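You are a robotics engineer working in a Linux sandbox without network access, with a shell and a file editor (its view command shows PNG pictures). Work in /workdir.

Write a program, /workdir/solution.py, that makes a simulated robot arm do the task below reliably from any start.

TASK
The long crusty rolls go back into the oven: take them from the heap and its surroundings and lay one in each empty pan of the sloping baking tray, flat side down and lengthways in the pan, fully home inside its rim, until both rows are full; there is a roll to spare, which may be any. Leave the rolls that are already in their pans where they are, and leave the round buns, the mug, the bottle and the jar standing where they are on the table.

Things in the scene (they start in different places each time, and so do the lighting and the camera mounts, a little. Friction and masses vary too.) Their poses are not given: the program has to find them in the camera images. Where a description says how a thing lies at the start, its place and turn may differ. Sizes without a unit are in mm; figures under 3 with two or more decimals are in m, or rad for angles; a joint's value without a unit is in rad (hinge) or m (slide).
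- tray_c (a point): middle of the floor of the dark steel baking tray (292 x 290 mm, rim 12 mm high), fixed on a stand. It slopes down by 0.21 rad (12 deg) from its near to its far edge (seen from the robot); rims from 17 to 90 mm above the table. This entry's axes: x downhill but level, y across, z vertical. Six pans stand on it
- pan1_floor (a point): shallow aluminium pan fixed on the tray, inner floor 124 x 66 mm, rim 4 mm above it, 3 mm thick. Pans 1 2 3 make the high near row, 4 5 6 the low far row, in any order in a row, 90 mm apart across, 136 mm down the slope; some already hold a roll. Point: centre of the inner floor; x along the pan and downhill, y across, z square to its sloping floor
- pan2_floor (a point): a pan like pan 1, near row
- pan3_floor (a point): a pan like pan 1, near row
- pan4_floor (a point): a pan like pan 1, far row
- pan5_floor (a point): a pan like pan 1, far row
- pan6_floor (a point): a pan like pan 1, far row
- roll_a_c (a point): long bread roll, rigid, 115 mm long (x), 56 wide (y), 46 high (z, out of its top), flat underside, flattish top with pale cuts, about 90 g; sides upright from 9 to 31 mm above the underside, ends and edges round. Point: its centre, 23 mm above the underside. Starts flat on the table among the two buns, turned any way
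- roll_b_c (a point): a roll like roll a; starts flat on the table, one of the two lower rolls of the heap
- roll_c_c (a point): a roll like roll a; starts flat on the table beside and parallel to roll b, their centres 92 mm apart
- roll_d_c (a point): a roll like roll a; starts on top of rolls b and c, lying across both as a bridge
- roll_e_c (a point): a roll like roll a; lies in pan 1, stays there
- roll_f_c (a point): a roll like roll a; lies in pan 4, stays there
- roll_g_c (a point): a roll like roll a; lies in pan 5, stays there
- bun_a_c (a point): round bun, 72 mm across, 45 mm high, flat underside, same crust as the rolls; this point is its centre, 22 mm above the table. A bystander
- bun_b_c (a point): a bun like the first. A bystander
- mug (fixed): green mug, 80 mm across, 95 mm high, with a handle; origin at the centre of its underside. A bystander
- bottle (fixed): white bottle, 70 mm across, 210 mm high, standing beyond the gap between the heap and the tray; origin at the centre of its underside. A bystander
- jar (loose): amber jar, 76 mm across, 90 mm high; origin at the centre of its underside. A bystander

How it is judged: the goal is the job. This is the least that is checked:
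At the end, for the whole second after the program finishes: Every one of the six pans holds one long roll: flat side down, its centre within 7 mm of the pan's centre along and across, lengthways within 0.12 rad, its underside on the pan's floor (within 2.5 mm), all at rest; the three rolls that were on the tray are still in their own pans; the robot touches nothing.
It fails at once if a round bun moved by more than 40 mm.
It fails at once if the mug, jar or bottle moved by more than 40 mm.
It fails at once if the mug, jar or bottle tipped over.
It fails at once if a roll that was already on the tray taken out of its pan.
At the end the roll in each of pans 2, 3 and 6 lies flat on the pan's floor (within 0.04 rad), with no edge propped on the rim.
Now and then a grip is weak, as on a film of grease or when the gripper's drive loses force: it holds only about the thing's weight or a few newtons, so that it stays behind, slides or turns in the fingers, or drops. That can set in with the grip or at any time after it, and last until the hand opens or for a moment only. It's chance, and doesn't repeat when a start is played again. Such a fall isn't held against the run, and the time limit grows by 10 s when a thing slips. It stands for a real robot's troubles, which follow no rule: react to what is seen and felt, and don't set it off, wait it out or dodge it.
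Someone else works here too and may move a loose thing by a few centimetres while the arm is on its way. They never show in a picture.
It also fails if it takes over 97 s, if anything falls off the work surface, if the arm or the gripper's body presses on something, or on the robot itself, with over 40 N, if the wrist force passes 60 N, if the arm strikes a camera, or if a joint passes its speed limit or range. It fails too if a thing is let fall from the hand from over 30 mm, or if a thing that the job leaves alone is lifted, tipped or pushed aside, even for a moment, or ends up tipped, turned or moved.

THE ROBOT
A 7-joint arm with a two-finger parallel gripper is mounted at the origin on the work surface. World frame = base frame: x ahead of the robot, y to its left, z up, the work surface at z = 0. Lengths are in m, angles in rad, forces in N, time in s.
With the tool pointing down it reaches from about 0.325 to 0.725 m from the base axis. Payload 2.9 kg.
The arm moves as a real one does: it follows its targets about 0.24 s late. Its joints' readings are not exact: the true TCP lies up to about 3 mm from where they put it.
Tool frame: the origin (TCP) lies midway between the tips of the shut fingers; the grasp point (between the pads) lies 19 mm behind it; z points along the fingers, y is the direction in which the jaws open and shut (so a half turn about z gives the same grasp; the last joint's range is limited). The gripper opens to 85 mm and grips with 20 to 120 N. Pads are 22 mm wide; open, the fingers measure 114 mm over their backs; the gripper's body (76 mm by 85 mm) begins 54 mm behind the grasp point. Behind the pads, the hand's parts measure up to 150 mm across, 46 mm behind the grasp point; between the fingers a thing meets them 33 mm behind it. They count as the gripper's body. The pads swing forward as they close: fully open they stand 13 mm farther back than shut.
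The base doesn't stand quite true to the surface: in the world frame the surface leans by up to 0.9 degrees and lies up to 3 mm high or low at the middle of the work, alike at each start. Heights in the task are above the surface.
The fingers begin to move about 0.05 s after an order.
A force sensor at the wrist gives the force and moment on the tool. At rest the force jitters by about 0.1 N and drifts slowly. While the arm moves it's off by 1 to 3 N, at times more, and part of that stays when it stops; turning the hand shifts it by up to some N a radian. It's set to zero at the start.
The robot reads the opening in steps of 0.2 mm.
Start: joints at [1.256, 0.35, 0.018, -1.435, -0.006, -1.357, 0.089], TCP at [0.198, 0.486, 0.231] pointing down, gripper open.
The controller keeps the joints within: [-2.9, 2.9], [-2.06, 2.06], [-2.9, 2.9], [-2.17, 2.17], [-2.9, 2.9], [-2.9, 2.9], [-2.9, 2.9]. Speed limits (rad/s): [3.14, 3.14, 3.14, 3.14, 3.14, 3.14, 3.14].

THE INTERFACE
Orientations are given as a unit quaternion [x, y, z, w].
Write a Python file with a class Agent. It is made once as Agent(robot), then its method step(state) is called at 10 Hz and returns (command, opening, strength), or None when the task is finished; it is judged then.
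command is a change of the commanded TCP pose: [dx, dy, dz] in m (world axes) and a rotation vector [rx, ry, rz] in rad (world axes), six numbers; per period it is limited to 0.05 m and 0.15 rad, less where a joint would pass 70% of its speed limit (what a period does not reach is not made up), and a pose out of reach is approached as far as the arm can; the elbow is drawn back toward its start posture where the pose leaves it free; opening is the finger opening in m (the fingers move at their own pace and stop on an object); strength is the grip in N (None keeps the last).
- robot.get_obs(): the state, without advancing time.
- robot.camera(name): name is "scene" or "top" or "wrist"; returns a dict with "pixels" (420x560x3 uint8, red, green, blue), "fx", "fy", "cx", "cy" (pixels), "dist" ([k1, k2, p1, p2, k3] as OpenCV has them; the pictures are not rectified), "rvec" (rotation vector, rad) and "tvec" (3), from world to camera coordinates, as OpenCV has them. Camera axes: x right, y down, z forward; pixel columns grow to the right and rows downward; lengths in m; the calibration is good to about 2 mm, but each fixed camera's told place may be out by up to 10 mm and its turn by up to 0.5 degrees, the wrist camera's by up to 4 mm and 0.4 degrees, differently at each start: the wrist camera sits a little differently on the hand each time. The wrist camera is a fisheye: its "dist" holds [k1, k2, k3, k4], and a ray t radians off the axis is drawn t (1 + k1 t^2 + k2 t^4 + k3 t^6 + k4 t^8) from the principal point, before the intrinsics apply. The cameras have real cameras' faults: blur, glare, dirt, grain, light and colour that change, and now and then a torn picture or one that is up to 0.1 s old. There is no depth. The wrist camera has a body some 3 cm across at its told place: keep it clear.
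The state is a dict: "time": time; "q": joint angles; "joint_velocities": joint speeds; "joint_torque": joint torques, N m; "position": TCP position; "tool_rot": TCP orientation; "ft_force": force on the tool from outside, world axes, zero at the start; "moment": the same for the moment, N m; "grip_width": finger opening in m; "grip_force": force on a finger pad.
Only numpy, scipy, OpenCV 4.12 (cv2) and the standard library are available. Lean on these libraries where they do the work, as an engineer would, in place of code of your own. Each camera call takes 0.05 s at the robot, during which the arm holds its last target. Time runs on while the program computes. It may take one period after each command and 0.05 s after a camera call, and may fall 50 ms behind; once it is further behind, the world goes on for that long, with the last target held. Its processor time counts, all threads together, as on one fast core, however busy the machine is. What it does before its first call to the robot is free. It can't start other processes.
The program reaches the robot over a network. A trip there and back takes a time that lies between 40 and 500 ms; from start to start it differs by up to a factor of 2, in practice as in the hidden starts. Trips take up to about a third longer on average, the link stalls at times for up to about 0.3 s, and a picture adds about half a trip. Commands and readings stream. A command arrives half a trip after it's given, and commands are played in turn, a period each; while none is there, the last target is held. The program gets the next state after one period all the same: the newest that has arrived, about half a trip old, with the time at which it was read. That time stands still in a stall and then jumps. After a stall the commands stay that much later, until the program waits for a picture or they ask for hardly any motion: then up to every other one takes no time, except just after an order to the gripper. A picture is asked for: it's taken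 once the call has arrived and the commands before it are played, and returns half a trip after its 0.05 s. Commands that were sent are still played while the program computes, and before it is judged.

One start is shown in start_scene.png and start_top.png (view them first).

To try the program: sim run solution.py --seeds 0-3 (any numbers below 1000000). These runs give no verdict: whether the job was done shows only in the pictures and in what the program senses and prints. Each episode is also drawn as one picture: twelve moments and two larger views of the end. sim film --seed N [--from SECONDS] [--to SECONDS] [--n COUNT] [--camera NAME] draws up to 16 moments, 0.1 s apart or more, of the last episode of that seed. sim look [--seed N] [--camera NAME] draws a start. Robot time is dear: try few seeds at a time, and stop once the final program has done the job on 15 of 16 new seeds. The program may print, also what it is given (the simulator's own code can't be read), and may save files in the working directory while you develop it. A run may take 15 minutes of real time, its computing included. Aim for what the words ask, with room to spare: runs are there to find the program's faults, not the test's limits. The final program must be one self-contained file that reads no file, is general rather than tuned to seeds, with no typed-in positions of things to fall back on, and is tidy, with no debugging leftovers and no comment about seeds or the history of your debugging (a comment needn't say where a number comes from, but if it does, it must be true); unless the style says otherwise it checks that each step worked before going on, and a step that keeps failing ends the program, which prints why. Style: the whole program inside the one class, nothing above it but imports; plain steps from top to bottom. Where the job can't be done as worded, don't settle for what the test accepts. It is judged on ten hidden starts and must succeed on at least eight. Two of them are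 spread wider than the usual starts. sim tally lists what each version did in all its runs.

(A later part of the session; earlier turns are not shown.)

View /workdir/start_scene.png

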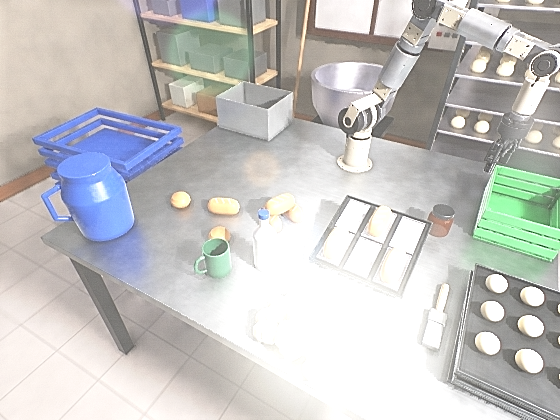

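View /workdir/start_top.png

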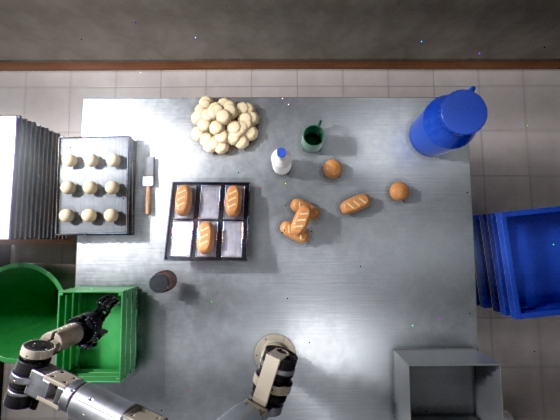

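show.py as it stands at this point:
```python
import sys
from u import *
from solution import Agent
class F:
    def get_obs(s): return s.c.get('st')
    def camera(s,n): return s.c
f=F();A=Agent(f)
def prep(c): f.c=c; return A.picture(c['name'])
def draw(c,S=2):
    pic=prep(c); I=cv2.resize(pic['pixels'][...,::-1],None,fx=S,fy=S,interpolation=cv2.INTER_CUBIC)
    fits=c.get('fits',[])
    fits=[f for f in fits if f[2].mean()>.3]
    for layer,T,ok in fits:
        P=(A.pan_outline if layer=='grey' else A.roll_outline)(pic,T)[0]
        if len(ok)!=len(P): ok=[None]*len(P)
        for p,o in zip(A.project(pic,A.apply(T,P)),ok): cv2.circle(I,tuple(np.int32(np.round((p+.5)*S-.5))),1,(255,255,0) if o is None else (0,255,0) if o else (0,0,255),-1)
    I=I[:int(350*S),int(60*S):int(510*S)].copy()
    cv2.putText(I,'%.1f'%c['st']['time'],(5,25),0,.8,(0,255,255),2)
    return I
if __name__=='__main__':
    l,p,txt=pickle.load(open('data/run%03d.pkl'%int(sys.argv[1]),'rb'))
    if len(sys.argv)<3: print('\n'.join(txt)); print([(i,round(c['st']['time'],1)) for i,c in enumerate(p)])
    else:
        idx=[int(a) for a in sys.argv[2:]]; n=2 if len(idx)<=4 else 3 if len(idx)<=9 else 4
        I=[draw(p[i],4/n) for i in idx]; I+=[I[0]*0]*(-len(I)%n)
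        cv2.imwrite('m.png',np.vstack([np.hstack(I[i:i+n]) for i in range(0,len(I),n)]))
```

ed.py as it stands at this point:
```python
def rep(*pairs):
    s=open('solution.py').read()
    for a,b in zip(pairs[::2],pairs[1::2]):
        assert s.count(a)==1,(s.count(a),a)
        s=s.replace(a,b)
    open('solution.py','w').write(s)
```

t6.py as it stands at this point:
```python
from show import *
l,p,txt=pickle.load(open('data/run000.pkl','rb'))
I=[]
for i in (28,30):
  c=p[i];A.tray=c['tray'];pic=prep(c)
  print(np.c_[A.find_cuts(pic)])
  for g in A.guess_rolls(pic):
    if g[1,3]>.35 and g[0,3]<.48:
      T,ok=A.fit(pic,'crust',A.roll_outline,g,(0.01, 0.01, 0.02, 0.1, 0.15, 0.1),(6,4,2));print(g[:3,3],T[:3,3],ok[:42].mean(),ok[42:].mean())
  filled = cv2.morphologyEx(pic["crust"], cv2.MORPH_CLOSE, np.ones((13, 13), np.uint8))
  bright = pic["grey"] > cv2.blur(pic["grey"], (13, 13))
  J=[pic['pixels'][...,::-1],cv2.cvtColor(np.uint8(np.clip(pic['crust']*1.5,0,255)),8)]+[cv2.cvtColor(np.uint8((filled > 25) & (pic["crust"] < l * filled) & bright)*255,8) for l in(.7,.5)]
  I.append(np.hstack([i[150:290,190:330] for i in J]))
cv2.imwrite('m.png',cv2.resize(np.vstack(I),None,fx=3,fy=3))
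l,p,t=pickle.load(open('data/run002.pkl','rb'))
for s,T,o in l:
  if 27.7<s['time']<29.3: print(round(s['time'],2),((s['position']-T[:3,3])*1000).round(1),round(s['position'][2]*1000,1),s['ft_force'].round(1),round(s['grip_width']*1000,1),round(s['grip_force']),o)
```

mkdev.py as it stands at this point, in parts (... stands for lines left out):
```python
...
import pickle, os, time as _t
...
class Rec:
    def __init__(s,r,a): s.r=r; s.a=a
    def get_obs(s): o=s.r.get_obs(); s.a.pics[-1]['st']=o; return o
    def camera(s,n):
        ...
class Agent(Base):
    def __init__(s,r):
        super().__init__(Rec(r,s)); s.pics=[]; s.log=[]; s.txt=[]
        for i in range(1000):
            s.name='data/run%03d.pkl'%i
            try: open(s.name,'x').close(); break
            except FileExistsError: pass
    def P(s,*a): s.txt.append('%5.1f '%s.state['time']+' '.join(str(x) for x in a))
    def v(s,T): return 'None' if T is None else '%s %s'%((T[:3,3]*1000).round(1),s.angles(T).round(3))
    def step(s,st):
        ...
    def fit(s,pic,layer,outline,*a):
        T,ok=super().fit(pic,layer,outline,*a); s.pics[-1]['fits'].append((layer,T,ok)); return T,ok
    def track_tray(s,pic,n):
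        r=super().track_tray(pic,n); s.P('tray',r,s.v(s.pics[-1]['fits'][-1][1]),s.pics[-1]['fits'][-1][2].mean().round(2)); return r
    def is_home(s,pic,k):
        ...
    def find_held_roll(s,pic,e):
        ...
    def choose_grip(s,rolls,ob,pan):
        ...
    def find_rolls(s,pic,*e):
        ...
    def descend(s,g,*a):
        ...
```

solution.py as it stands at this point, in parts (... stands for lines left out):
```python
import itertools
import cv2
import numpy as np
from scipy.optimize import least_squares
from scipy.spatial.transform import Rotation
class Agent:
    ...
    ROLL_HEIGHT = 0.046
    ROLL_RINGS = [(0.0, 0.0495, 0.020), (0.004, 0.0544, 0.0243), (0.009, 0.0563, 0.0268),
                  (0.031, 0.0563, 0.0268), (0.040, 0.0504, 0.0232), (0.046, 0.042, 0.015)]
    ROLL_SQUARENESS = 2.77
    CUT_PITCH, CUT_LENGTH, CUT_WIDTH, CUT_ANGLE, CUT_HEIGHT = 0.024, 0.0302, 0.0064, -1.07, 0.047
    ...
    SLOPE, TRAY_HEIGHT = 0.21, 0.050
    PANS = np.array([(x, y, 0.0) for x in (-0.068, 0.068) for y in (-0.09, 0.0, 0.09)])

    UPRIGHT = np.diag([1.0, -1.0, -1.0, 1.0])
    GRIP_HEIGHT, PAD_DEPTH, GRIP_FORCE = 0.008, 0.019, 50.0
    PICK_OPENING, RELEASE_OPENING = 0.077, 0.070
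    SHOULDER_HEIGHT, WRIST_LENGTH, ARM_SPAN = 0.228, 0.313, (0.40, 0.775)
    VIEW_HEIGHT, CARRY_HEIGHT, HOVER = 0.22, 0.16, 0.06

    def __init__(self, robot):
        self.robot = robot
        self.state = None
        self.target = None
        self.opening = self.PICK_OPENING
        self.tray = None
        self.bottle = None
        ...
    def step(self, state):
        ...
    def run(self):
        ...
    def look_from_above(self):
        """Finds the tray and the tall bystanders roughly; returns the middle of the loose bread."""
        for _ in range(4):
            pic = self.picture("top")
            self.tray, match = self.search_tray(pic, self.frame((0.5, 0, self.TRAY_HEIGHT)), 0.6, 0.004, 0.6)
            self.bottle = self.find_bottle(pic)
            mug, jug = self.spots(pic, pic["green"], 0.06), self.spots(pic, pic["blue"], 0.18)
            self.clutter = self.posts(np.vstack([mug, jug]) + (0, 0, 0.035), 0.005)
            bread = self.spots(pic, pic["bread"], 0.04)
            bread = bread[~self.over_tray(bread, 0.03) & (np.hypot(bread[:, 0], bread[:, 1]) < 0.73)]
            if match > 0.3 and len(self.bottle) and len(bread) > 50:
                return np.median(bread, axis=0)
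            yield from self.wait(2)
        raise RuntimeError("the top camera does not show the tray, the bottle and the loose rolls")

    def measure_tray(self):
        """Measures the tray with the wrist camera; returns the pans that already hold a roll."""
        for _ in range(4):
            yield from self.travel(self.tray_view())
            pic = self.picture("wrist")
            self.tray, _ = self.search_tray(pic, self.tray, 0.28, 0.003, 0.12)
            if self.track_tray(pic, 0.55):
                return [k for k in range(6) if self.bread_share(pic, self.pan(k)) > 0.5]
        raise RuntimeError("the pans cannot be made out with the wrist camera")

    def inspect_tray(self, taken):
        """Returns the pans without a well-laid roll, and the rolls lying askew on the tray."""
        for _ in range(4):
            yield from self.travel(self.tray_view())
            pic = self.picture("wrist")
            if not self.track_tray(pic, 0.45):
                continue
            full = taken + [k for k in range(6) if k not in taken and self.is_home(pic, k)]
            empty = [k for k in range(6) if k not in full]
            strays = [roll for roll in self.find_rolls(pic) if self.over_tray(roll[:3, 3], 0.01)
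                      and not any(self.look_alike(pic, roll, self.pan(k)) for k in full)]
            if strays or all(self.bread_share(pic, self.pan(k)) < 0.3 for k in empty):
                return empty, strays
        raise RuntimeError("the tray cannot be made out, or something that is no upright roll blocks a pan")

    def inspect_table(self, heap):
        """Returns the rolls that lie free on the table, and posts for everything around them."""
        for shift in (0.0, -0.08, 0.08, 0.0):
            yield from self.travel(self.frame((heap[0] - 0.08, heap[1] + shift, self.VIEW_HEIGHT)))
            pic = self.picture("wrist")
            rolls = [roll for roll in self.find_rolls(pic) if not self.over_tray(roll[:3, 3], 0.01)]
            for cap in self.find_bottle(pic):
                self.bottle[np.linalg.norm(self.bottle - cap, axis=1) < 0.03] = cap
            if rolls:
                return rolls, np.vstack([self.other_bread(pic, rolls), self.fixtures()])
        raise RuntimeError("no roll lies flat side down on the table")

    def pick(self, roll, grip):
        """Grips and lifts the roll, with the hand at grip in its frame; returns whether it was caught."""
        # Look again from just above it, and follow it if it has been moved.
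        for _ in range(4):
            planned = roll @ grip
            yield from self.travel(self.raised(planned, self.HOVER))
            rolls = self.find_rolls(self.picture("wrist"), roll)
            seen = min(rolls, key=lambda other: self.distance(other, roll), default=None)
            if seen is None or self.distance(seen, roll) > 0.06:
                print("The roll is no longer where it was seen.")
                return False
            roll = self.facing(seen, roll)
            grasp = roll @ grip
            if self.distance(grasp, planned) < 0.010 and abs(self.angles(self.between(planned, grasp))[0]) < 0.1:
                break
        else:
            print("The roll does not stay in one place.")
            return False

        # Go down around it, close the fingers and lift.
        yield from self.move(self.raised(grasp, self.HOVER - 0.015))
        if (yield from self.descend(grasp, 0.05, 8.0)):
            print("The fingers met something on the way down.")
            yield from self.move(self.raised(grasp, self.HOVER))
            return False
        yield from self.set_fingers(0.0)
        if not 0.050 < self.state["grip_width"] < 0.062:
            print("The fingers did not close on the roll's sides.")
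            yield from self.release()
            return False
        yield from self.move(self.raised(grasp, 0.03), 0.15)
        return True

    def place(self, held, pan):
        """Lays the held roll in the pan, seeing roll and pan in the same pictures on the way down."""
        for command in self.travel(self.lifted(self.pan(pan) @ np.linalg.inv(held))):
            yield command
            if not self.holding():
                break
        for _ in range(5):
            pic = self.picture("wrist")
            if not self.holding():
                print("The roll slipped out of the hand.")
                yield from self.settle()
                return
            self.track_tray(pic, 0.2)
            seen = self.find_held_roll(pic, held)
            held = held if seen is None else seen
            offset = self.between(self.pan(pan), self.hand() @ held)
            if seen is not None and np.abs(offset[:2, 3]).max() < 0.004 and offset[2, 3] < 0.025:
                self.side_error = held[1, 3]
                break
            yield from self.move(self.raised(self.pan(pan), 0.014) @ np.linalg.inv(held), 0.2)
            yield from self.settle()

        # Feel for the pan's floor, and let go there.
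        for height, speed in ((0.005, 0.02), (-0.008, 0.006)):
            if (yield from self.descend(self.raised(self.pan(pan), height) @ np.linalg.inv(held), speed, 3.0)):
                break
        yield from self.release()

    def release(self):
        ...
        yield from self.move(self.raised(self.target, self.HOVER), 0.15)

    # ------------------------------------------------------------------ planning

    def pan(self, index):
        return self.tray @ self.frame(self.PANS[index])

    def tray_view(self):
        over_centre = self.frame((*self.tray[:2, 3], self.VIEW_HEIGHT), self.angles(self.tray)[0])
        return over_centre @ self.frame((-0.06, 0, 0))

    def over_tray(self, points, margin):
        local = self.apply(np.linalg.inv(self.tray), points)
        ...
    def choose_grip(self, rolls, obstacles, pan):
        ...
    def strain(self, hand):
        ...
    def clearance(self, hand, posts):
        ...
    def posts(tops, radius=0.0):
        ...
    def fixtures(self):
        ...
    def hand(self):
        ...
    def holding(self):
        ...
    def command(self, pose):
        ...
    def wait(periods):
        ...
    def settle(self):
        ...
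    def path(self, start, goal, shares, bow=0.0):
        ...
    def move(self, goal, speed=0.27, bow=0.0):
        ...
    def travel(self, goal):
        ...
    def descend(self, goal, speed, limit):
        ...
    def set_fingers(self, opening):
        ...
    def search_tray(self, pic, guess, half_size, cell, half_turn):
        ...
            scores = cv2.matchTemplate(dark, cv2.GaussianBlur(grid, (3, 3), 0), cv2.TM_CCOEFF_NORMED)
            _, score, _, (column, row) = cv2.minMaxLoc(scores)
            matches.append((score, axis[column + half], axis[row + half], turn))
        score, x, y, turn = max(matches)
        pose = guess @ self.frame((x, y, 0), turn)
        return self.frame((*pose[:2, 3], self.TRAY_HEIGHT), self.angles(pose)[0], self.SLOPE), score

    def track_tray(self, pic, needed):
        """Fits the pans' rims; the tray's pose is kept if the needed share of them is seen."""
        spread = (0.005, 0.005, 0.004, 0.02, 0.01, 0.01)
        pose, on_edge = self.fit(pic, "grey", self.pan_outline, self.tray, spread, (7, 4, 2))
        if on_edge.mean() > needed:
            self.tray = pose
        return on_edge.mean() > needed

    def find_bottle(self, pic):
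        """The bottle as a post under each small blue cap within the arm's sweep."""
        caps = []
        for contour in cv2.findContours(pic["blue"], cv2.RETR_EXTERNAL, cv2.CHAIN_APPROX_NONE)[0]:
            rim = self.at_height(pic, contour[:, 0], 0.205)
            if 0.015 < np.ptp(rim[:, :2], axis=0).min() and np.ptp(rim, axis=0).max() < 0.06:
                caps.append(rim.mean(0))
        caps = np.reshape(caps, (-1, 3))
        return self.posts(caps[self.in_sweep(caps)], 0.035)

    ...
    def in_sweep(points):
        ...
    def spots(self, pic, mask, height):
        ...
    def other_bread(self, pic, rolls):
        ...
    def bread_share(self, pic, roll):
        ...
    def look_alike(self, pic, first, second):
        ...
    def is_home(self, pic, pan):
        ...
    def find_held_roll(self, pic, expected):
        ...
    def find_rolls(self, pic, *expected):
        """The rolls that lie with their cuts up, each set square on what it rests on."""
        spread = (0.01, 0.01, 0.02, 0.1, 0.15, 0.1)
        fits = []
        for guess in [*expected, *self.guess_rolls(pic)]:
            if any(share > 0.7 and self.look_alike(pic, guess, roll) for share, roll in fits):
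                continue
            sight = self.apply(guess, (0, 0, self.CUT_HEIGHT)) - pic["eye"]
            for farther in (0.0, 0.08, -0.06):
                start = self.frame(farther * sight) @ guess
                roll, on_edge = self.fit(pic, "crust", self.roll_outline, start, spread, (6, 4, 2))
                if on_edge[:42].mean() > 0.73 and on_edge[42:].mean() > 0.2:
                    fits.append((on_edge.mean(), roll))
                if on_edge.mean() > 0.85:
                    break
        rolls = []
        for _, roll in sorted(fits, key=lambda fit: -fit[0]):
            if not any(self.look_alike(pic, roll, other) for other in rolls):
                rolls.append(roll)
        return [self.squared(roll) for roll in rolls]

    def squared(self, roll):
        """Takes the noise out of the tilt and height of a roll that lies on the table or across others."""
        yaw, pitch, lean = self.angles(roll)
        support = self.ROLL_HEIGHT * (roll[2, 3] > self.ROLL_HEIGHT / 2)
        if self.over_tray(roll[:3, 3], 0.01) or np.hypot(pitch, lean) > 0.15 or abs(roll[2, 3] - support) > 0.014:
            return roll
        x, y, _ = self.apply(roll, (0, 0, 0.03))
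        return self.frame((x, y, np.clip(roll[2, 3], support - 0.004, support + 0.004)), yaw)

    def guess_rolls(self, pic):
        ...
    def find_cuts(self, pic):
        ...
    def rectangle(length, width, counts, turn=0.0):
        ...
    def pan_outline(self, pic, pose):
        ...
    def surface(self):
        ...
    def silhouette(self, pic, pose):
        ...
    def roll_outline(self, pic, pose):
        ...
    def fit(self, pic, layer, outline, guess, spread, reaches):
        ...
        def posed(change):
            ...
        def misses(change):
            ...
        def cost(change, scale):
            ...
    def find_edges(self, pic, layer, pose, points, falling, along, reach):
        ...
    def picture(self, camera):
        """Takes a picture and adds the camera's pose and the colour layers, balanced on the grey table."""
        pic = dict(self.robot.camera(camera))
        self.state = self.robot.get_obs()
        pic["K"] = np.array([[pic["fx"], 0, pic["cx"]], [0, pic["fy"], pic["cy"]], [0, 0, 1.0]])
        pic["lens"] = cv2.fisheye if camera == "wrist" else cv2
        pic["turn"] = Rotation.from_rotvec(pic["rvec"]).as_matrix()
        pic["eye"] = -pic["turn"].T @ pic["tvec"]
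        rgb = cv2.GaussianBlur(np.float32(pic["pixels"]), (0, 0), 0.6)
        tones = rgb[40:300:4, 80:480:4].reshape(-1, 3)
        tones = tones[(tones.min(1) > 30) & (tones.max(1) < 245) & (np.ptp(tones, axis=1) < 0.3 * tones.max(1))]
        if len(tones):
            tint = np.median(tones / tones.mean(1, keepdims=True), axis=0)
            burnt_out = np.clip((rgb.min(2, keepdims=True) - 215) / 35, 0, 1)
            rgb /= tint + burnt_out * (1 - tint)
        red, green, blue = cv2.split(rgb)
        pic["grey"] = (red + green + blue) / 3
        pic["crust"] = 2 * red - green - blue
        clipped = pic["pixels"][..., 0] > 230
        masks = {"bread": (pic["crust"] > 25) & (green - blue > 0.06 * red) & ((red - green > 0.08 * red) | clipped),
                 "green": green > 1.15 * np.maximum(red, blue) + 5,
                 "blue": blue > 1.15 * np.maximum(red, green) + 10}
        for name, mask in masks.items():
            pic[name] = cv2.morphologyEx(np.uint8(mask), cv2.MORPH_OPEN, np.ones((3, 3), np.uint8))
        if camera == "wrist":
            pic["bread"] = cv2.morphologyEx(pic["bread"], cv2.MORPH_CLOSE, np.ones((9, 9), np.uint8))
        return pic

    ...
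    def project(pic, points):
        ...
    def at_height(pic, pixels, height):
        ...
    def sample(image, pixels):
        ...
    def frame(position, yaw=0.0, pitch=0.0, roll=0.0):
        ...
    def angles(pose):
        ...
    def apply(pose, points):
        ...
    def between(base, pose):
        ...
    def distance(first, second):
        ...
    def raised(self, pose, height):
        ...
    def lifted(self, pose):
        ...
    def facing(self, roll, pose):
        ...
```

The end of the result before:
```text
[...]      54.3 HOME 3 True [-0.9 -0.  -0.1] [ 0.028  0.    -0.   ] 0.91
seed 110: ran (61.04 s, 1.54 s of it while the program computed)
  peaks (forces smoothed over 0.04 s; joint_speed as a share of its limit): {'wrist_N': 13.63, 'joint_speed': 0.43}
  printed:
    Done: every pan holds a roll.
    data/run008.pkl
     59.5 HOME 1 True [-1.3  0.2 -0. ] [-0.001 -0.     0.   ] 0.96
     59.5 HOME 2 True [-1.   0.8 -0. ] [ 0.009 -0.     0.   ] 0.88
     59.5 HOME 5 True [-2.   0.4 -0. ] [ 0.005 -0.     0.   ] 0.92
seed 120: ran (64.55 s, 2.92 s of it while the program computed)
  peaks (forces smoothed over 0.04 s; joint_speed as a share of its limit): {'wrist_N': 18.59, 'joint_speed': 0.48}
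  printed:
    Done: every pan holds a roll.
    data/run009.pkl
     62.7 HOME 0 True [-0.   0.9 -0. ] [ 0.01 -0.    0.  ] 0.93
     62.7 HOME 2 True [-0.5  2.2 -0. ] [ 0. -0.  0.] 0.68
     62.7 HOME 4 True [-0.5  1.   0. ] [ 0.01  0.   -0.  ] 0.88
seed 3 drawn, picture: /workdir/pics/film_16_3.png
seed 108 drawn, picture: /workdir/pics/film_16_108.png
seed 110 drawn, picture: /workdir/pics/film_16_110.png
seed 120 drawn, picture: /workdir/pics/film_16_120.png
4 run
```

```bash
cd /workdir; for i in 7 8 10; do python3 show.py $i | grep -E "choose|hover|held"; echo; done; python3 show.py 9; python3 show.py 9 0 1 3 4 5 6 8 9 17
```

View /workdir/m.png

```text
  7.7 choose of 2 [ 536.1 -122.5   50.1] [ 1.06 -0.1   0.  ] room 0.025 pan 2 [0.4806 0.3161]
 10.4 hover [-4.1 -3.2  0. ] [-0.006  0.     0.   ]
 15.8 held [-1.  -0.2 -8.8] [-0.005  0.072 -0.008] tries 1 0.65 w 0.0551 F 54.1
 17.3 held [-1.2 -0.2 -8.6] [-0.014  0.081 -0.007] tries 1 0.72 w 0.0551 F 54.1
 24.9 choose of 3 [ 505.1 -161.2    4.3] [-0.488  0.     0.   ] room 0.065 pan 1 [0.4768 0.2262]
 26.7 hover [-0.6  1.1  0.1] [0. 0. 0.]
 32.0 held [ 1.   0.3 -8.6] [-0.008 -0.024  0.005] tries 1 0.76 w 0.0549 F 54.8
 33.4 held [ 1.7  0.1 -8. ] [-0.012 -0.028  0.005] tries 1 0.78 w 0.0549 F 54.8
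 40.5 choose of 2 [549.8 -80.5   4. ] [-0.504  0.     0.   ] room 0.03 pan 3 [0.6062 0.1307]
 42.8 hover [-0.7  0.5  0.4] [-0.012  0.     0.   ]
 47.9 held [ 1.3  1.  -8.5] [-0.003 -0.027  0.005] tries 1 0.76 w 0.0549 F 55.2
 49.4 held [ 1.3  0.4 -8.4] [-0.007 -0.022  0.009] tries 1 0.78 w 0.0549 F 55.2

  8.2 choose of 2 [ 561.8 -112.8   50.1] [0.29 0.   0.  ] room 0.026 pan 2 [0.4248 0.245 ]
 10.4 hover [-1.1 -1.7  5. ] [-0.019  0.     0.   ]
 15.9 held [  2.   -0.1 -10.7] [-0.004 -0.024 -0.001] tries 1 0.84 w 0.0547 F 57.6
 17.4 held [  2.4  -0.7 -10.4] [-0.009 -0.025 -0.004] tries 1 0.87 w 0.0547 F 57.6
 25.1 choose of 3 [ 535.4 -459.4    5.4] [-1.37  0.    0.  ] room 0.074 pan 5 [0.558  0.2447]
 28.6 hover [-2.8  3.   2.3] [-0.011  0.     0.   ]
 35.1 held [ 1.4 -0.6 -7.6] [-0.007 -0.012  0.003] tries 1 0.82 w 0.0552 F 32.5
 37.0 held [ 1.7 -0.3 -7.1] [-0.008 -0.013  0.007] tries 1 0.83 w 0.0552 F 32.5
 44.8 choose of 2 [ 516.7 -124.     5.2] [-1.354  0.     0.   ] room 0.098 pan 1 [0.4244 0.1551]
 48.1 hover [-2.2  1.   1.9] [-0.006  0.     0.   ]
 53.5 held [ 1.8 -0.7 -7.3] [-0.002 -0.015  0.004] tries 1 0.78 w 0.0549 F 55.9
 55.0 held [ 2.  -0.3 -7. ] [-0.004 -0.015  0.008] tries 1 0.82 w 0.0549 F 55.9

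  8.2 choose of 1 [ 535.9 -160.7   54. ] [0.043 0.    0.   ] room 0.029 pan 2 [0.513  0.2522]
 10.4 hover [ 1.3 -0.4 -0.9] [-0.023  0.     0.   ]
 16.1 held [ 1.7 -0.  -7.6] [ 0.005 -0.022  0.003] tries 1 0.77 w 0.0549 F 55.5
 17.5 held [ 1.7 -0.5 -7.5] [ 0.004 -0.02   0.005] tries 1 0.78 w 0.0549 F 55.5
 25.4 choose of 2 [ 493.3 -173.4    4.9] [-1.475  0.     0.   ] room 0.093 pan 4 [0.6476 0.1647]
 29.1 hover [ 0.5 -0.1  2. ] [-0.001  0.     0.   ]
 35.3 held [ 1.9 -0.8 -7.8] [-0.002 -0.013  0.008] tries 1 0.81 w 0.0549 F 55.3
 37.4 held [ 1.6 -1.2 -8.2] [-0.007 -0.013  0.007] tries 1 0.76 w 0.0549 F 55.2
 45.2 choose of 1 [ 585.7 -165.2    7.1] [-1.489  0.     0.   ] room 0.055 pan 0 [0.5161 0.0723]
 48.9 hover [-0.5 -0.2  0.6] [-0.009  0.     0.   ]
 54.7 held [ 1.3 -0.2 -7.8] [-0.003 -0.008  0.004] tries 1 0.76 w 0.0549 F 55.8
 56.5 held [ 1.5 -0.3 -7.9] [-0.002 -0.012  0.008] tries 1 0.78 w 0.0549 F 55.7

  4.5 tray True [574.8 138.3  52.3] [ 0.033  0.204 -0.   ] 0.77
  5.6 tray True [574.5 138.4  52.2] [0.033 0.202 0.002] 0.8
  8.3 choose of 2 [ 422.7 -144.3   39.2] [-1.43  -0.002  0.01 ] room 0.016 pan 2 [0.5049 0.2261]
 11.5 hover [ 3.1  0.  10.8] [-0.011  0.002 -0.01 ]
 12.7 hover [-0.4  0.1  0. ] [-0.  0.  0.]
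 13.1 descend to [ 423.2 -147.    50. ] [-1.442  0.     0.   ]
 14.4  -> False [0.  0.  5.5]
 18.8 tray True [573.2 138.2  51.5] [ 0.031  0.2   -0.002] 0.91
 18.8 held [  2.6   0.8 -10.4] [-0.    -0.006 -0.009] tries 1 0.75 w 0.0549 F 54.2
 20.2 tray True [573.  137.7  51.3] [0.032 0.203 0.001] 0.9
 20.2 held [ 3.9 -0.1 -9. ] [-0.011 -0.011  0.   ] tries 1 0.69 w 0.0549 F 54.2
 20.2 descend to [502.7 225.6  79.7] [0.043 0.214 0.004]
 21.0  -> False [ 1.  -0.   3.2]
 21.0 descend to [500.1 225.5  67. ] [0.043 0.214 0.004]
 22.6  -> True [-0.   0.3  7.7]
 25.7 tray True [574.6 138.4  52.2] [0.033 0.201 0.003] 0.84
 25.7 HOME 2 True [-0.5  2.2 -0. ] [ 0. -0.  0.] 0.58
 29.1 choose of 3 [ 414.6 -101.5    4. ] [0.117 0.    0.   ] room 0.036 pan 4 [0.6412 0.1406]
 31.4 hover [-3.5 -1.1  0. ] [-0.015  0.     0.   ]
 31.8 descend to [ 411.3 -103.     4. ] [0.102 0.    0.   ]
 33.0  -> False [ 0.2  0.4 14.2]
 37.1 tray True [574.7 139.4  51.4] [0.031 0.203 0.001] 0.54
 37.1 held [  0.2   1.2 -10. ] [ 0.002 -0.013 -0.022] tries 1 0.68 w 0.0549 F 55.9
 38.8 tray True [574.1 139.   51.9] [0.03  0.211 0.002] 0.4
 38.8 held [ 2.5  1.1 -8.2] [-0.012 -0.03  -0.016] tries 1 0.72 w 0.0549 F 55.9
 38.8 descend to [641.2 139.7  51.1] [0.042 0.241 0.021]
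 39.7  -> False [-0.1  0.7  1.1]
 39.7 descend to [638.5 139.6  38.4] [0.042 0.241 0.021]
 41.0  -> True [0.  0.8 9.6]
 44.1 tray True [574.6 138.4  51.8] [0.032 0.207 0.002] 0.8
 44.1 HOME 2 True [-0.8  2.2 -0. ] [-0.004 -0.     0.001] 0.57
 44.1 HOME 4 True [-0.9  1.2  0. ] [ 0.013 -0.     0.   ] 0.83
 47.0 choose of 2 [ 366.7 -410.     4. ] [-1.272  0.     0.   ] room 0.134 pan 0 [0.5109 0.0463]
 50.2 hover [3.4 1.  0. ] [0.017 0.    0.   ]
 50.5 descend to [ 368.7 -413.     4. ] [-1.254  0.     0.   ]
 51.8  -> False [-0.   0.   5.7]
 56.2 tray True [575.3 137.6  51.9] [ 0.032  0.202 -0.001] 0.57
 56.2 held [ -1.4   0.2 -10.4] [-0.019  0.001 -0.003] tries 1 0.67 w 0.0549 F 55.2
 57.6 tray True [574.9 137.6  51.9] [ 0.03   0.203 -0.002] 0.51
 57.6 held [ 1.3  1.6 -8. ] [-0.027 -0.017  0.004] tries 1 0.64 w 0.0549 F 55.2
 57.6 descend to [512.6  44.1  78.8] [0.057 0.22  0.   ]
 58.5  -> False [0.9 0.3 2.6]
 58.5 descend to [510.   44.   66.1] [0.057 0.22  0.   ]
 59.9  -> True [0.5 0.1 8.5]
 62.7 tray True [574.4 138.5  51.9] [0.032 0.2   0.002] 0.8
 62.7 HOME 0 True [-0.   0.9 -0. ] [ 0.01 -0.    0.  ] 0.93
 62.7 HOME 2 True [-0.5  2.2 -0. ] [ 0. -0.  0.] 0.68
 62.7 HOME 4 True [-0.5  1.   0. ] [ 0.01  0.   -0.  ] 0.88
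[(0, 0.2), (1, 4.5), (2, 5.6), (3, 8.3), (4, 11.5), (5, 12.7), (6, 18.8), (7, 20.2), (8, 25.7), (9, 29.1), (10, 31.4), (11, 37.1), (12, 38.8), (13, 44.1), (14, 47.0), (15, 50.2), (16, 56.2), (17, 57.6), (18, 62.7)]
```

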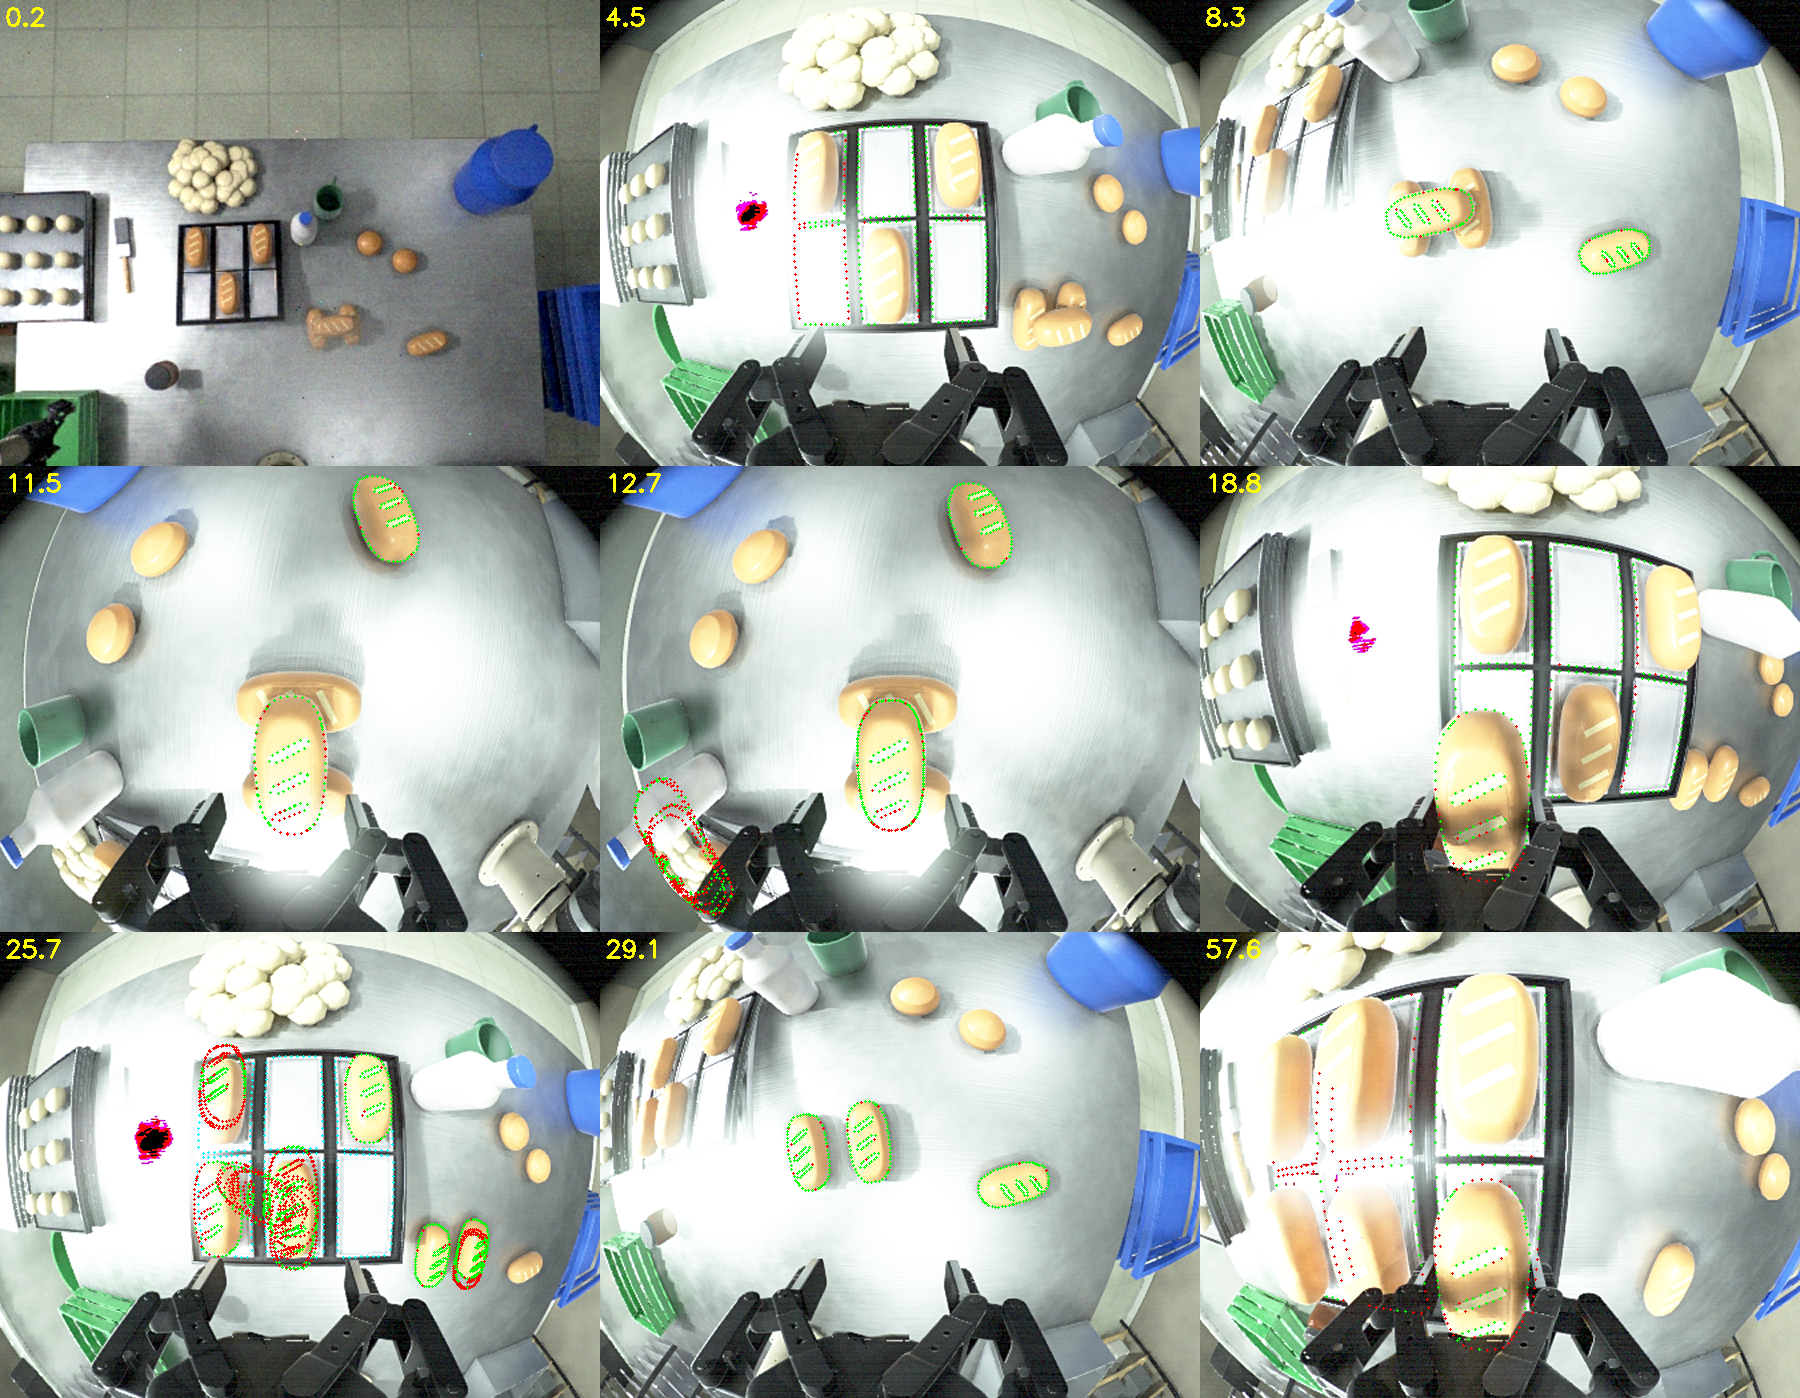

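```bash
cd /workdir; python3 - <<'E'
from ed import rep
s=open('solution.py').read()
def sect(a,b): return s[s.index(a):s.index(b)]
rep(sect('    def measure_tray','            pic = self.picture("wrist")\n            rolls = [roll'),'''    def measure_tray(self):
        """Measures the tray with the wrist camera; returns the three pans that already hold a roll."""
        bread = np.zeros(6)
        for shift in self.VIEW_SHIFTS:
            yield from self.travel(self.tray_view(shift))
            pic = self.picture("wrist")
            rough, _ = self.search_tray(pic, self.tray, 0.28, 0.003, 0.12)
            columns = [rough @ self.frame((0, across, 0)) for across in self.PANS[:3, 1]]
            if not self.track_tray(pic, 0.55, *columns):
                continue
            bread = np.maximum(bread, [self.bread_share(pic, self.pan(k)) for k in range(6)])
            taken = [k for k in range(6) if bread[k] > 0.4]
            if len(taken) == 3:
                return taken
        raise RuntimeError("the wrist camera does not show six pans with three rolls in them")

    def inspect_tray(self, taken):
        """Returns the pans without a well-laid roll, and the rolls lying askew on the tray."""
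        full = list(taken)
        for shift in self.VIEW_SHIFTS:
            yield from self.travel(self.tray_view(shift))
            pic = self.picture("wrist")
            if not self.track_tray(pic, 0.45, self.tray):
                continue
            full += [k for k in range(6) if k not in full and self.is_home(pic, k)]
            empty = [k for k in range(6) if k not in full]
            strays = [roll for roll in self.find_rolls(pic) if self.over_tray(roll[:3, 3], 0.01)
                      and not any(self.look_alike(pic, roll, self.pan(k)) for k in full)]
            if strays or all(self.bread_share(pic, self.pan(k)) < 0.2 for k in empty):
                return empty, strays
        raise RuntimeError("the tray cannot be made out, or a roll that is not flat side down blocks a pan")

    def inspect_table(self, heap):
        """Returns the rolls that lie free on the table, and posts for everything around them."""
        for shift in self.VIEW_SHIFTS:
            yield from self.travel(self.frame((heap[0] - 0.08, heap[1] + shift, self.VIEW_HEIGHT)))
''',
'''0.22, 0.16, 0.06
''','''0.22, 0.16, 0.06
    VIEW_SHIFTS = (0.0, -0.08, 0.08, 0.0)  # sideways steps to look past glare
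''',
'def tray_view(self):','def tray_view(self, shift):','self.frame((-0.06, 0, 0))','self.frame((-0.06, shift, 0))',
'self.track_tray(pic, 0.2)','self.track_tray(pic, 0.2, self.tray)',
sect('    def track_tray','    def find_bottle'),'''    def track_tray(self, pic, needed, *guesses):
        """Fits the pans' rims from each guess; keeps the best pose if it finds the needed share of them."""
        spread = (0.005, 0.005, 0.004, 0.02, 0.01, 0.01)
        fits = [self.fit(pic, "grey", self.pan_outline, guess, spread, (7, 4, 2)) for guess in guesses]
        pose, on_edge = max(fits, key=lambda fit: fit[1].mean())
        if on_edge.mean() > needed:
            self.tray = pose
        return on_edge.mean() > needed

''',
'''        for _ in range(4):
            planned = roll @ grip
            yield from self.travel(self.raised(planned, self.HOVER))
''','''        height = self.HOVER
        for _ in range(4):
            planned = roll @ grip
            yield from self.travel(self.raised(planned, height))
''',
'''                print("The roll is no longer where it was seen.")
                return False
''','''                height = 2 * self.HOVER
                continue
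''',
'print("The roll does not stay in one place.")','print("The roll is no longer where it was seen.")',
'''                if on_edge[:42].mean() > 0.73 and on_edge[42:].mean() > 0.2:
''','''                cuts, outline = on_edge[:42].mean(), on_edge[42:].mean()
                if (cuts > 0.78 and outline > 0.2) or (cuts > 0.55 and outline > 0.65):
''',
'abs(roll[2, 3] - support) > 0.014','abs(roll[2, 3] - support) > 0.018',
'''        masks = {"bread": (pic["crust"] > 25) & (green - blue > 0.06 * red) & ((red - green > 0.08 * red) | clipped),
''','''        warm = (pic["crust"] > 25) & (green - blue > 0.06 * red) & (blue > 0.1 * red)
        masks = {"bread": warm & ((red - green > 0.08 * red) | clipped),
''')
s=open('mkdev.py').read()
s=s.replace("def track_tray(s,pic,n):","def track_tray(s,pic,n,*g):").replace("super().track_tray(pic,n); s.P('tray',r,s.v(s.pics[-1]['fits'][-1][1]),s.pics[-1]['fits'][-1][2].mean().round(2))","super().track_tray(pic,n,*g); s.P('tray',r,s.v(s.tray),[f[2].mean().round(2).item() for f in s.pics[-1]['fits']])")
open('mkdev.py','w').write(s)
E
cat > t7.py <<'E'
from show import *
for n in range(11):
    l,p,txt=pickle.load(open('data/run%03d.pkl'%n,'rb'))
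    c=p[1];A.tray=c['tray'];pic=prep(c)
    rough,m=A.search_tray(pic,A.tray,.28,.003,.12)
    print(n,round(m,2),[A.fit(pic,'grey',A.pan_outline,rough@A.frame((0,d,0)),(0.005, 0.005, 0.004, 0.02, 0.01, 0.01),(7,4,2))[1].mean().round(2).item() for d in(-.09,0,.09)],end=' ')
    A.track_tray(pic,.5,rough)
    print([A.bread_share(pic,A.pan(k)).round(2).item() for k in range(6)],[A.fit(pic,'crust',A.roll_outline,A.pan(k),(0.01, 0.01, 0.0003, 0.1, 0.004, 0.004),(5,3,2))[1].mean().round(2).item() for k in range(6)])
    out=[]
    for c in p[2:20]:
        if abs(c['st']['position'][2]-.22)<.01:
            A.tray=c['tray'];pic=prep(c);r=A.find_rolls(pic);on=sum(bool(A.over_tray(x[:3,3],.01)) for x in r)
            if A.over_tray(c['st']['position'],0): out.append('T%d/%d'%(on,sum(bool(A.over_tray(x[:3,3],.01)) and not any(A.look_alike(pic,x,A.pan(k)) for k in range(6)) for x in r)))
            else: out.append('t%d'%(len(r)-on))
    print('    ',out)
E
python3 t7.py
```

```text
0 0.85 [0.67, 0.94, 0.79] [1.0, 0.0, 0.0, 1.0, 1.0, 0.0] [0.92, 0.16, 0.17, 0.91, 0.91, 0.18]
     ['T3/0', 't2', 'T4/0', 't3', 'T5/0', 'T4/0']
1 0.71 [0.69, 0.99, 0.79] [1.0, 0.0, 0.0, 1.0, 1.0, 0.0] [0.94, 0.19, 0.12, 0.89, 0.94, 0.27]
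     ['T3/0', 't2', 'T4/0', 't3', 'T5/0', 't2', 'T6/0']
2 0.7 [0.76, 0.96, 0.7] [0.0, 0.0, 1.0, 0.0, 1.0, 1.0] [0.12, 0.21, 0.9, 0.13, 0.89, 0.92]
     ['T3/0', 't2', 'T3/0', 't3', 'T4/0', 't2', 'T6/0']
3 0.7 [0.64, 0.95, 0.8] [1.0, 0.0, 0.0, 1.0, 0.0, 1.0] [0.94, 0.17, 0.12, 0.91, 0.15, 0.86]
     ['T2/0', 't2', 'T3/0', 't3', 'T4/0', 't2', 't2']
4 0.8 [0.73, 0.96, 0.7] [0.0, 1.0, 0.0, 1.0, 0.0, 1.0] [0.14, 0.9, 0.14, 0.92, 0.02, 0.9]
     ['T3/0', 't2', 'T4/0', 't3', 'T5/0', 't2', 'T6/0']
5 0.77 [0.64, 0.95, 0.75] [0.0, 0.0, 1.0, 1.0, 0.0, 1.0] [0.18, 0.21, 0.93, 0.94, 0.2, 0.92]
     ['T3/0', 't2', 'T4/0', 't3', 'T5/0', 't2', 'T6/0']
6 0.74 [0.71, 0.94, 0.75] [0.0, 1.0, 0.0, 1.0, 1.0, 0.0] [0.15, 0.96, 0.17, 0.93, 0.91, 0.26]
     ['T3/0', 't2', 'T4/0', 't3', 'T5/0', 't2', 'T6/0']
7 0.82 [0.65, 0.96, 0.8] [1.0, 0.0, 0.0, 0.0, 1.0, 1.0] [0.93, 0.13, 0.22, 0.0, 0.93, 0.92]
     ['T3/0', 't2', 'T3/0', 't3', 'T5/0', 't2', 'T6/0']
8 0.74 [0.77, 0.95, 0.8] [1.0, 0.0, 0.0, 1.0, 1.0, 0.0] [0.92, 0.15, 0.25, 0.96, 0.92, 0.03]
     ['T3/0', 't2', 'T4/0', 't3', 'T5/0', 't2', 'T6/0']
9 0.67 [0.71, 0.77, 0.56] [0.0, 1.0, 0.0, 1.0, 0.0, 0.67] [0.16, 0.91, 0.0, 0.94, 0.19, 0.66]
     ['T3/0', 't2', 'T1/0', 't3', 'T3/0', 't2', 'T5/0']
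10 0.76 [0.67, 0.94, 0.72] [0.0, 1.0, 0.0, 1.0, 0.0, 1.0] [0.13, 0.92, 0.16, 0.9, 0.07, 0.91]
     ['T3/0', 't2', 'T4/0', 't3', 'T5/0', 't2', 'T6/0']
```

```bash
cd /workdir; python3 - <<'E'
from ed import rep
s=open('solution.py').read()
def sect(a,b): return s[s.index(a):s.index(b)]
rep(sect('            rough, _ = self.search_tray','            bread = np.maximum'),'''            earlier = self.tray
            self.tray, _ = self.search_tray(pic, earlier, 0.28, 0.003, 0.12)
            # Glare can put a match a whole pan off, so two views in a row must agree.
            if not self.track_tray(pic, 0.55) or self.distance(earlier, self.tray) > 0.045:
                continue
''',
'self.track_tray(pic, 0.45, self.tray)','self.track_tray(pic, 0.45)','self.track_tray(pic, 0.2, self.tray)','self.track_tray(pic, 0.2)',
sect('    def track_tray','        if on_edge.mean() > needed'),'''    def track_tray(self, pic, needed):
        """Fits the pans' rims; the tray's pose is kept if the needed share of them is seen."""
        spread = (0.005, 0.005, 0.004, 0.02, 0.01, 0.01)
        pose, on_edge = self.fit(pic, "grey", self.pan_outline, self.tray, spread, (7, 4, 2))
''')
E
cat > t6.py <<'E'
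from show import *
I=[]
for n,i in ((2,7),(3,2),(7,7)):
  l,p,txt=pickle.load(open('data/run%03d.pkl'%n,'rb'))
  c=p[i];A.tray=c['tray'];pic=prep(c)
  c['fits']=[]
  for g in A.guess_rolls(pic):
      T,ok=A.fit(pic,'crust',A.roll_outline,g,(0.01, 0.01, 0.02, 0.1, 0.15, 0.1),(6,4,2));print(g[:3,3],T[:3,3],ok[:42].mean().round(2),ok[42:].mean().round(2))
  print([r[:3,3] for r in A.find_rolls(pic)])
  filled = cv2.morphologyEx(pic["crust"], cv2.MORPH_CLOSE, np.ones((13, 13), np.uint8))
  bright = pic["grey"] > cv2.blur(pic["grey"], (13, 13))
  J=[pic['pixels'][...,::-1],cv2.cvtColor(np.uint8(np.clip(pic['crust']*1.5,0,255)),8)]+[cv2.cvtColor(np.uint8((filled > 25) & (pic["crust"] < l * filled) & bright)*255,8) for l in(.7,.5)]
  I.append(np.hstack([i[80:260,190:380] for i in J]))
cv2.imwrite('m.png',cv2.resize(np.vstack(I),None,fx=2.4,fy=2.4))
E
python3 t6.py
```

View /workdir/m.png

```text
[0.6308 0.1435 0.025 ] [0.6288 0.1416 0.0384] 0.95 0.73
[0.4963 0.1421 0.0779] [0.4935 0.1425 0.0663] 0.98 0.97
[0.4972 0.2275 0.0774] [0.4942 0.233  0.0675] 1.0 0.9
[ 0.5373 -0.0838 -0.0076] [ 0.5375 -0.0841 -0.0073] 1.0 0.95
[ 0.4421 -0.0903 -0.012 ] [ 0.4439 -0.087  -0.0069] 0.93 0.83
[0.6554 0.142  0.0215] [0.6493 0.1399 0.0391] 0.64 0.27
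[0.6062 0.1449 0.0281] [0.6101 0.1418 0.0428] 0.6 0.37
[0.519  0.1418 0.0741] [0.5098 0.1406 0.0648] 0.69 0.38
[0.5204 0.2261 0.0751] [0.5132 0.232  0.0668] 0.57 0.42
[0.4739 0.2283 0.0797] [0.4799 0.2324 0.0735] 0.69 0.4
[0.4735 0.1425 0.0817] [0.4771 0.1413 0.0736] 0.69 0.32
[ 0.5397 -0.1098 -0.0109] [ 0.54   -0.1049 -0.008 ] 0.69 0.3
[ 0.5359 -0.0574 -0.0037] [ 0.5364 -0.0543  0.0002] 0.64 0.35
[ 0.4423 -0.119  -0.0194] [ 0.4413 -0.0957 -0.0117] 0.31 0.7
[ 0.4434 -0.0621 -0.0057] [ 0.4443 -0.0685 -0.0055] 0.57 0.27
[array([0.4935, 0.1425, 0.0663]), array([ 0.5371, -0.084 , -0.004 ]), array([0.4942, 0.233 , 0.0675]), array([0.6289, 0.1415, 0.038 ]), array([ 0.4444, -0.0868, -0.004 ])]
[0.6523 0.1337 0.0234] [0.6512 0.1356 0.036 ] 0.95 0.9
[0.5214 0.1269 0.0743] [0.5189 0.1233 0.0633] 0.93 0.95
[0.6766 0.1361 0.0216] [0.6608 0.138  0.0442] 0.57 0.43
[0.6281 0.1305 0.0254] [0.6376 0.1323 0.0305] 0.62 0.3
[0.5429 0.1287 0.0665] [0.5359 0.1239 0.0556] 0.64 0.25
[0.4996 0.1258 0.0812] [0.4915 0.12   0.0729] 0.69 0.33
[array([0.5189, 0.1233, 0.0633]), array([0.6512, 0.1356, 0.036 ])]
[0.6149 0.2219 0.0165] [0.6113 0.2204 0.036 ] 0.98 0.88
[0.476  0.1386 0.0732] [0.4727 0.1356 0.0625] 0.95 0.87
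[0.4824 0.3134 0.0739] [0.4793 0.3187 0.0619] 0.95 0.88
[ 0.5456 -0.0792 -0.0046] [ 0.5456 -0.0825 -0.0072] 0.98 0.92
[0.6391 0.2201 0.0148] [0.6354 0.2177 0.0293] 0.69 0.32
[0.5905 0.2225 0.0184] [0.607  0.2201 0.0335] 0.62 0.48
[0.5907 0.3214 0.0189] [0.5931 0.3167 0.023 ] 0.52 0.57
[ 0.5233 -0.0771 -0.0138] [ 0.5247 -0.0742 -0.0108] 0.64 0.23
[0.4975 0.1375 0.0658] [0.4933 0.1348 0.0586] 0.67 0.25
[0.506  0.3101 0.0732] [0.4932 0.3171 0.0623] 0.6 0.4
[0.4543 0.1405 0.0803] [0.4592 0.1359 0.0725] 0.62 0.22
[0.4585 0.315  0.0742] [0.4513 0.3198 0.0667] 0.64 0.28
[0.6362 0.31   0.0296] [0.6332 0.3096 0.0372] 0.74 0.3
[ 0.5665 -0.0839  0.0045] [ 0.5616 -0.0844  0.0004] 0.64 0.3
[array([ 0.5454, -0.0821, -0.004 ]), array([0.6113, 0.2204, 0.036 ]), array([0.4793, 0.3187, 0.0619]), array([0.4727, 0.1356, 0.0625])]
```

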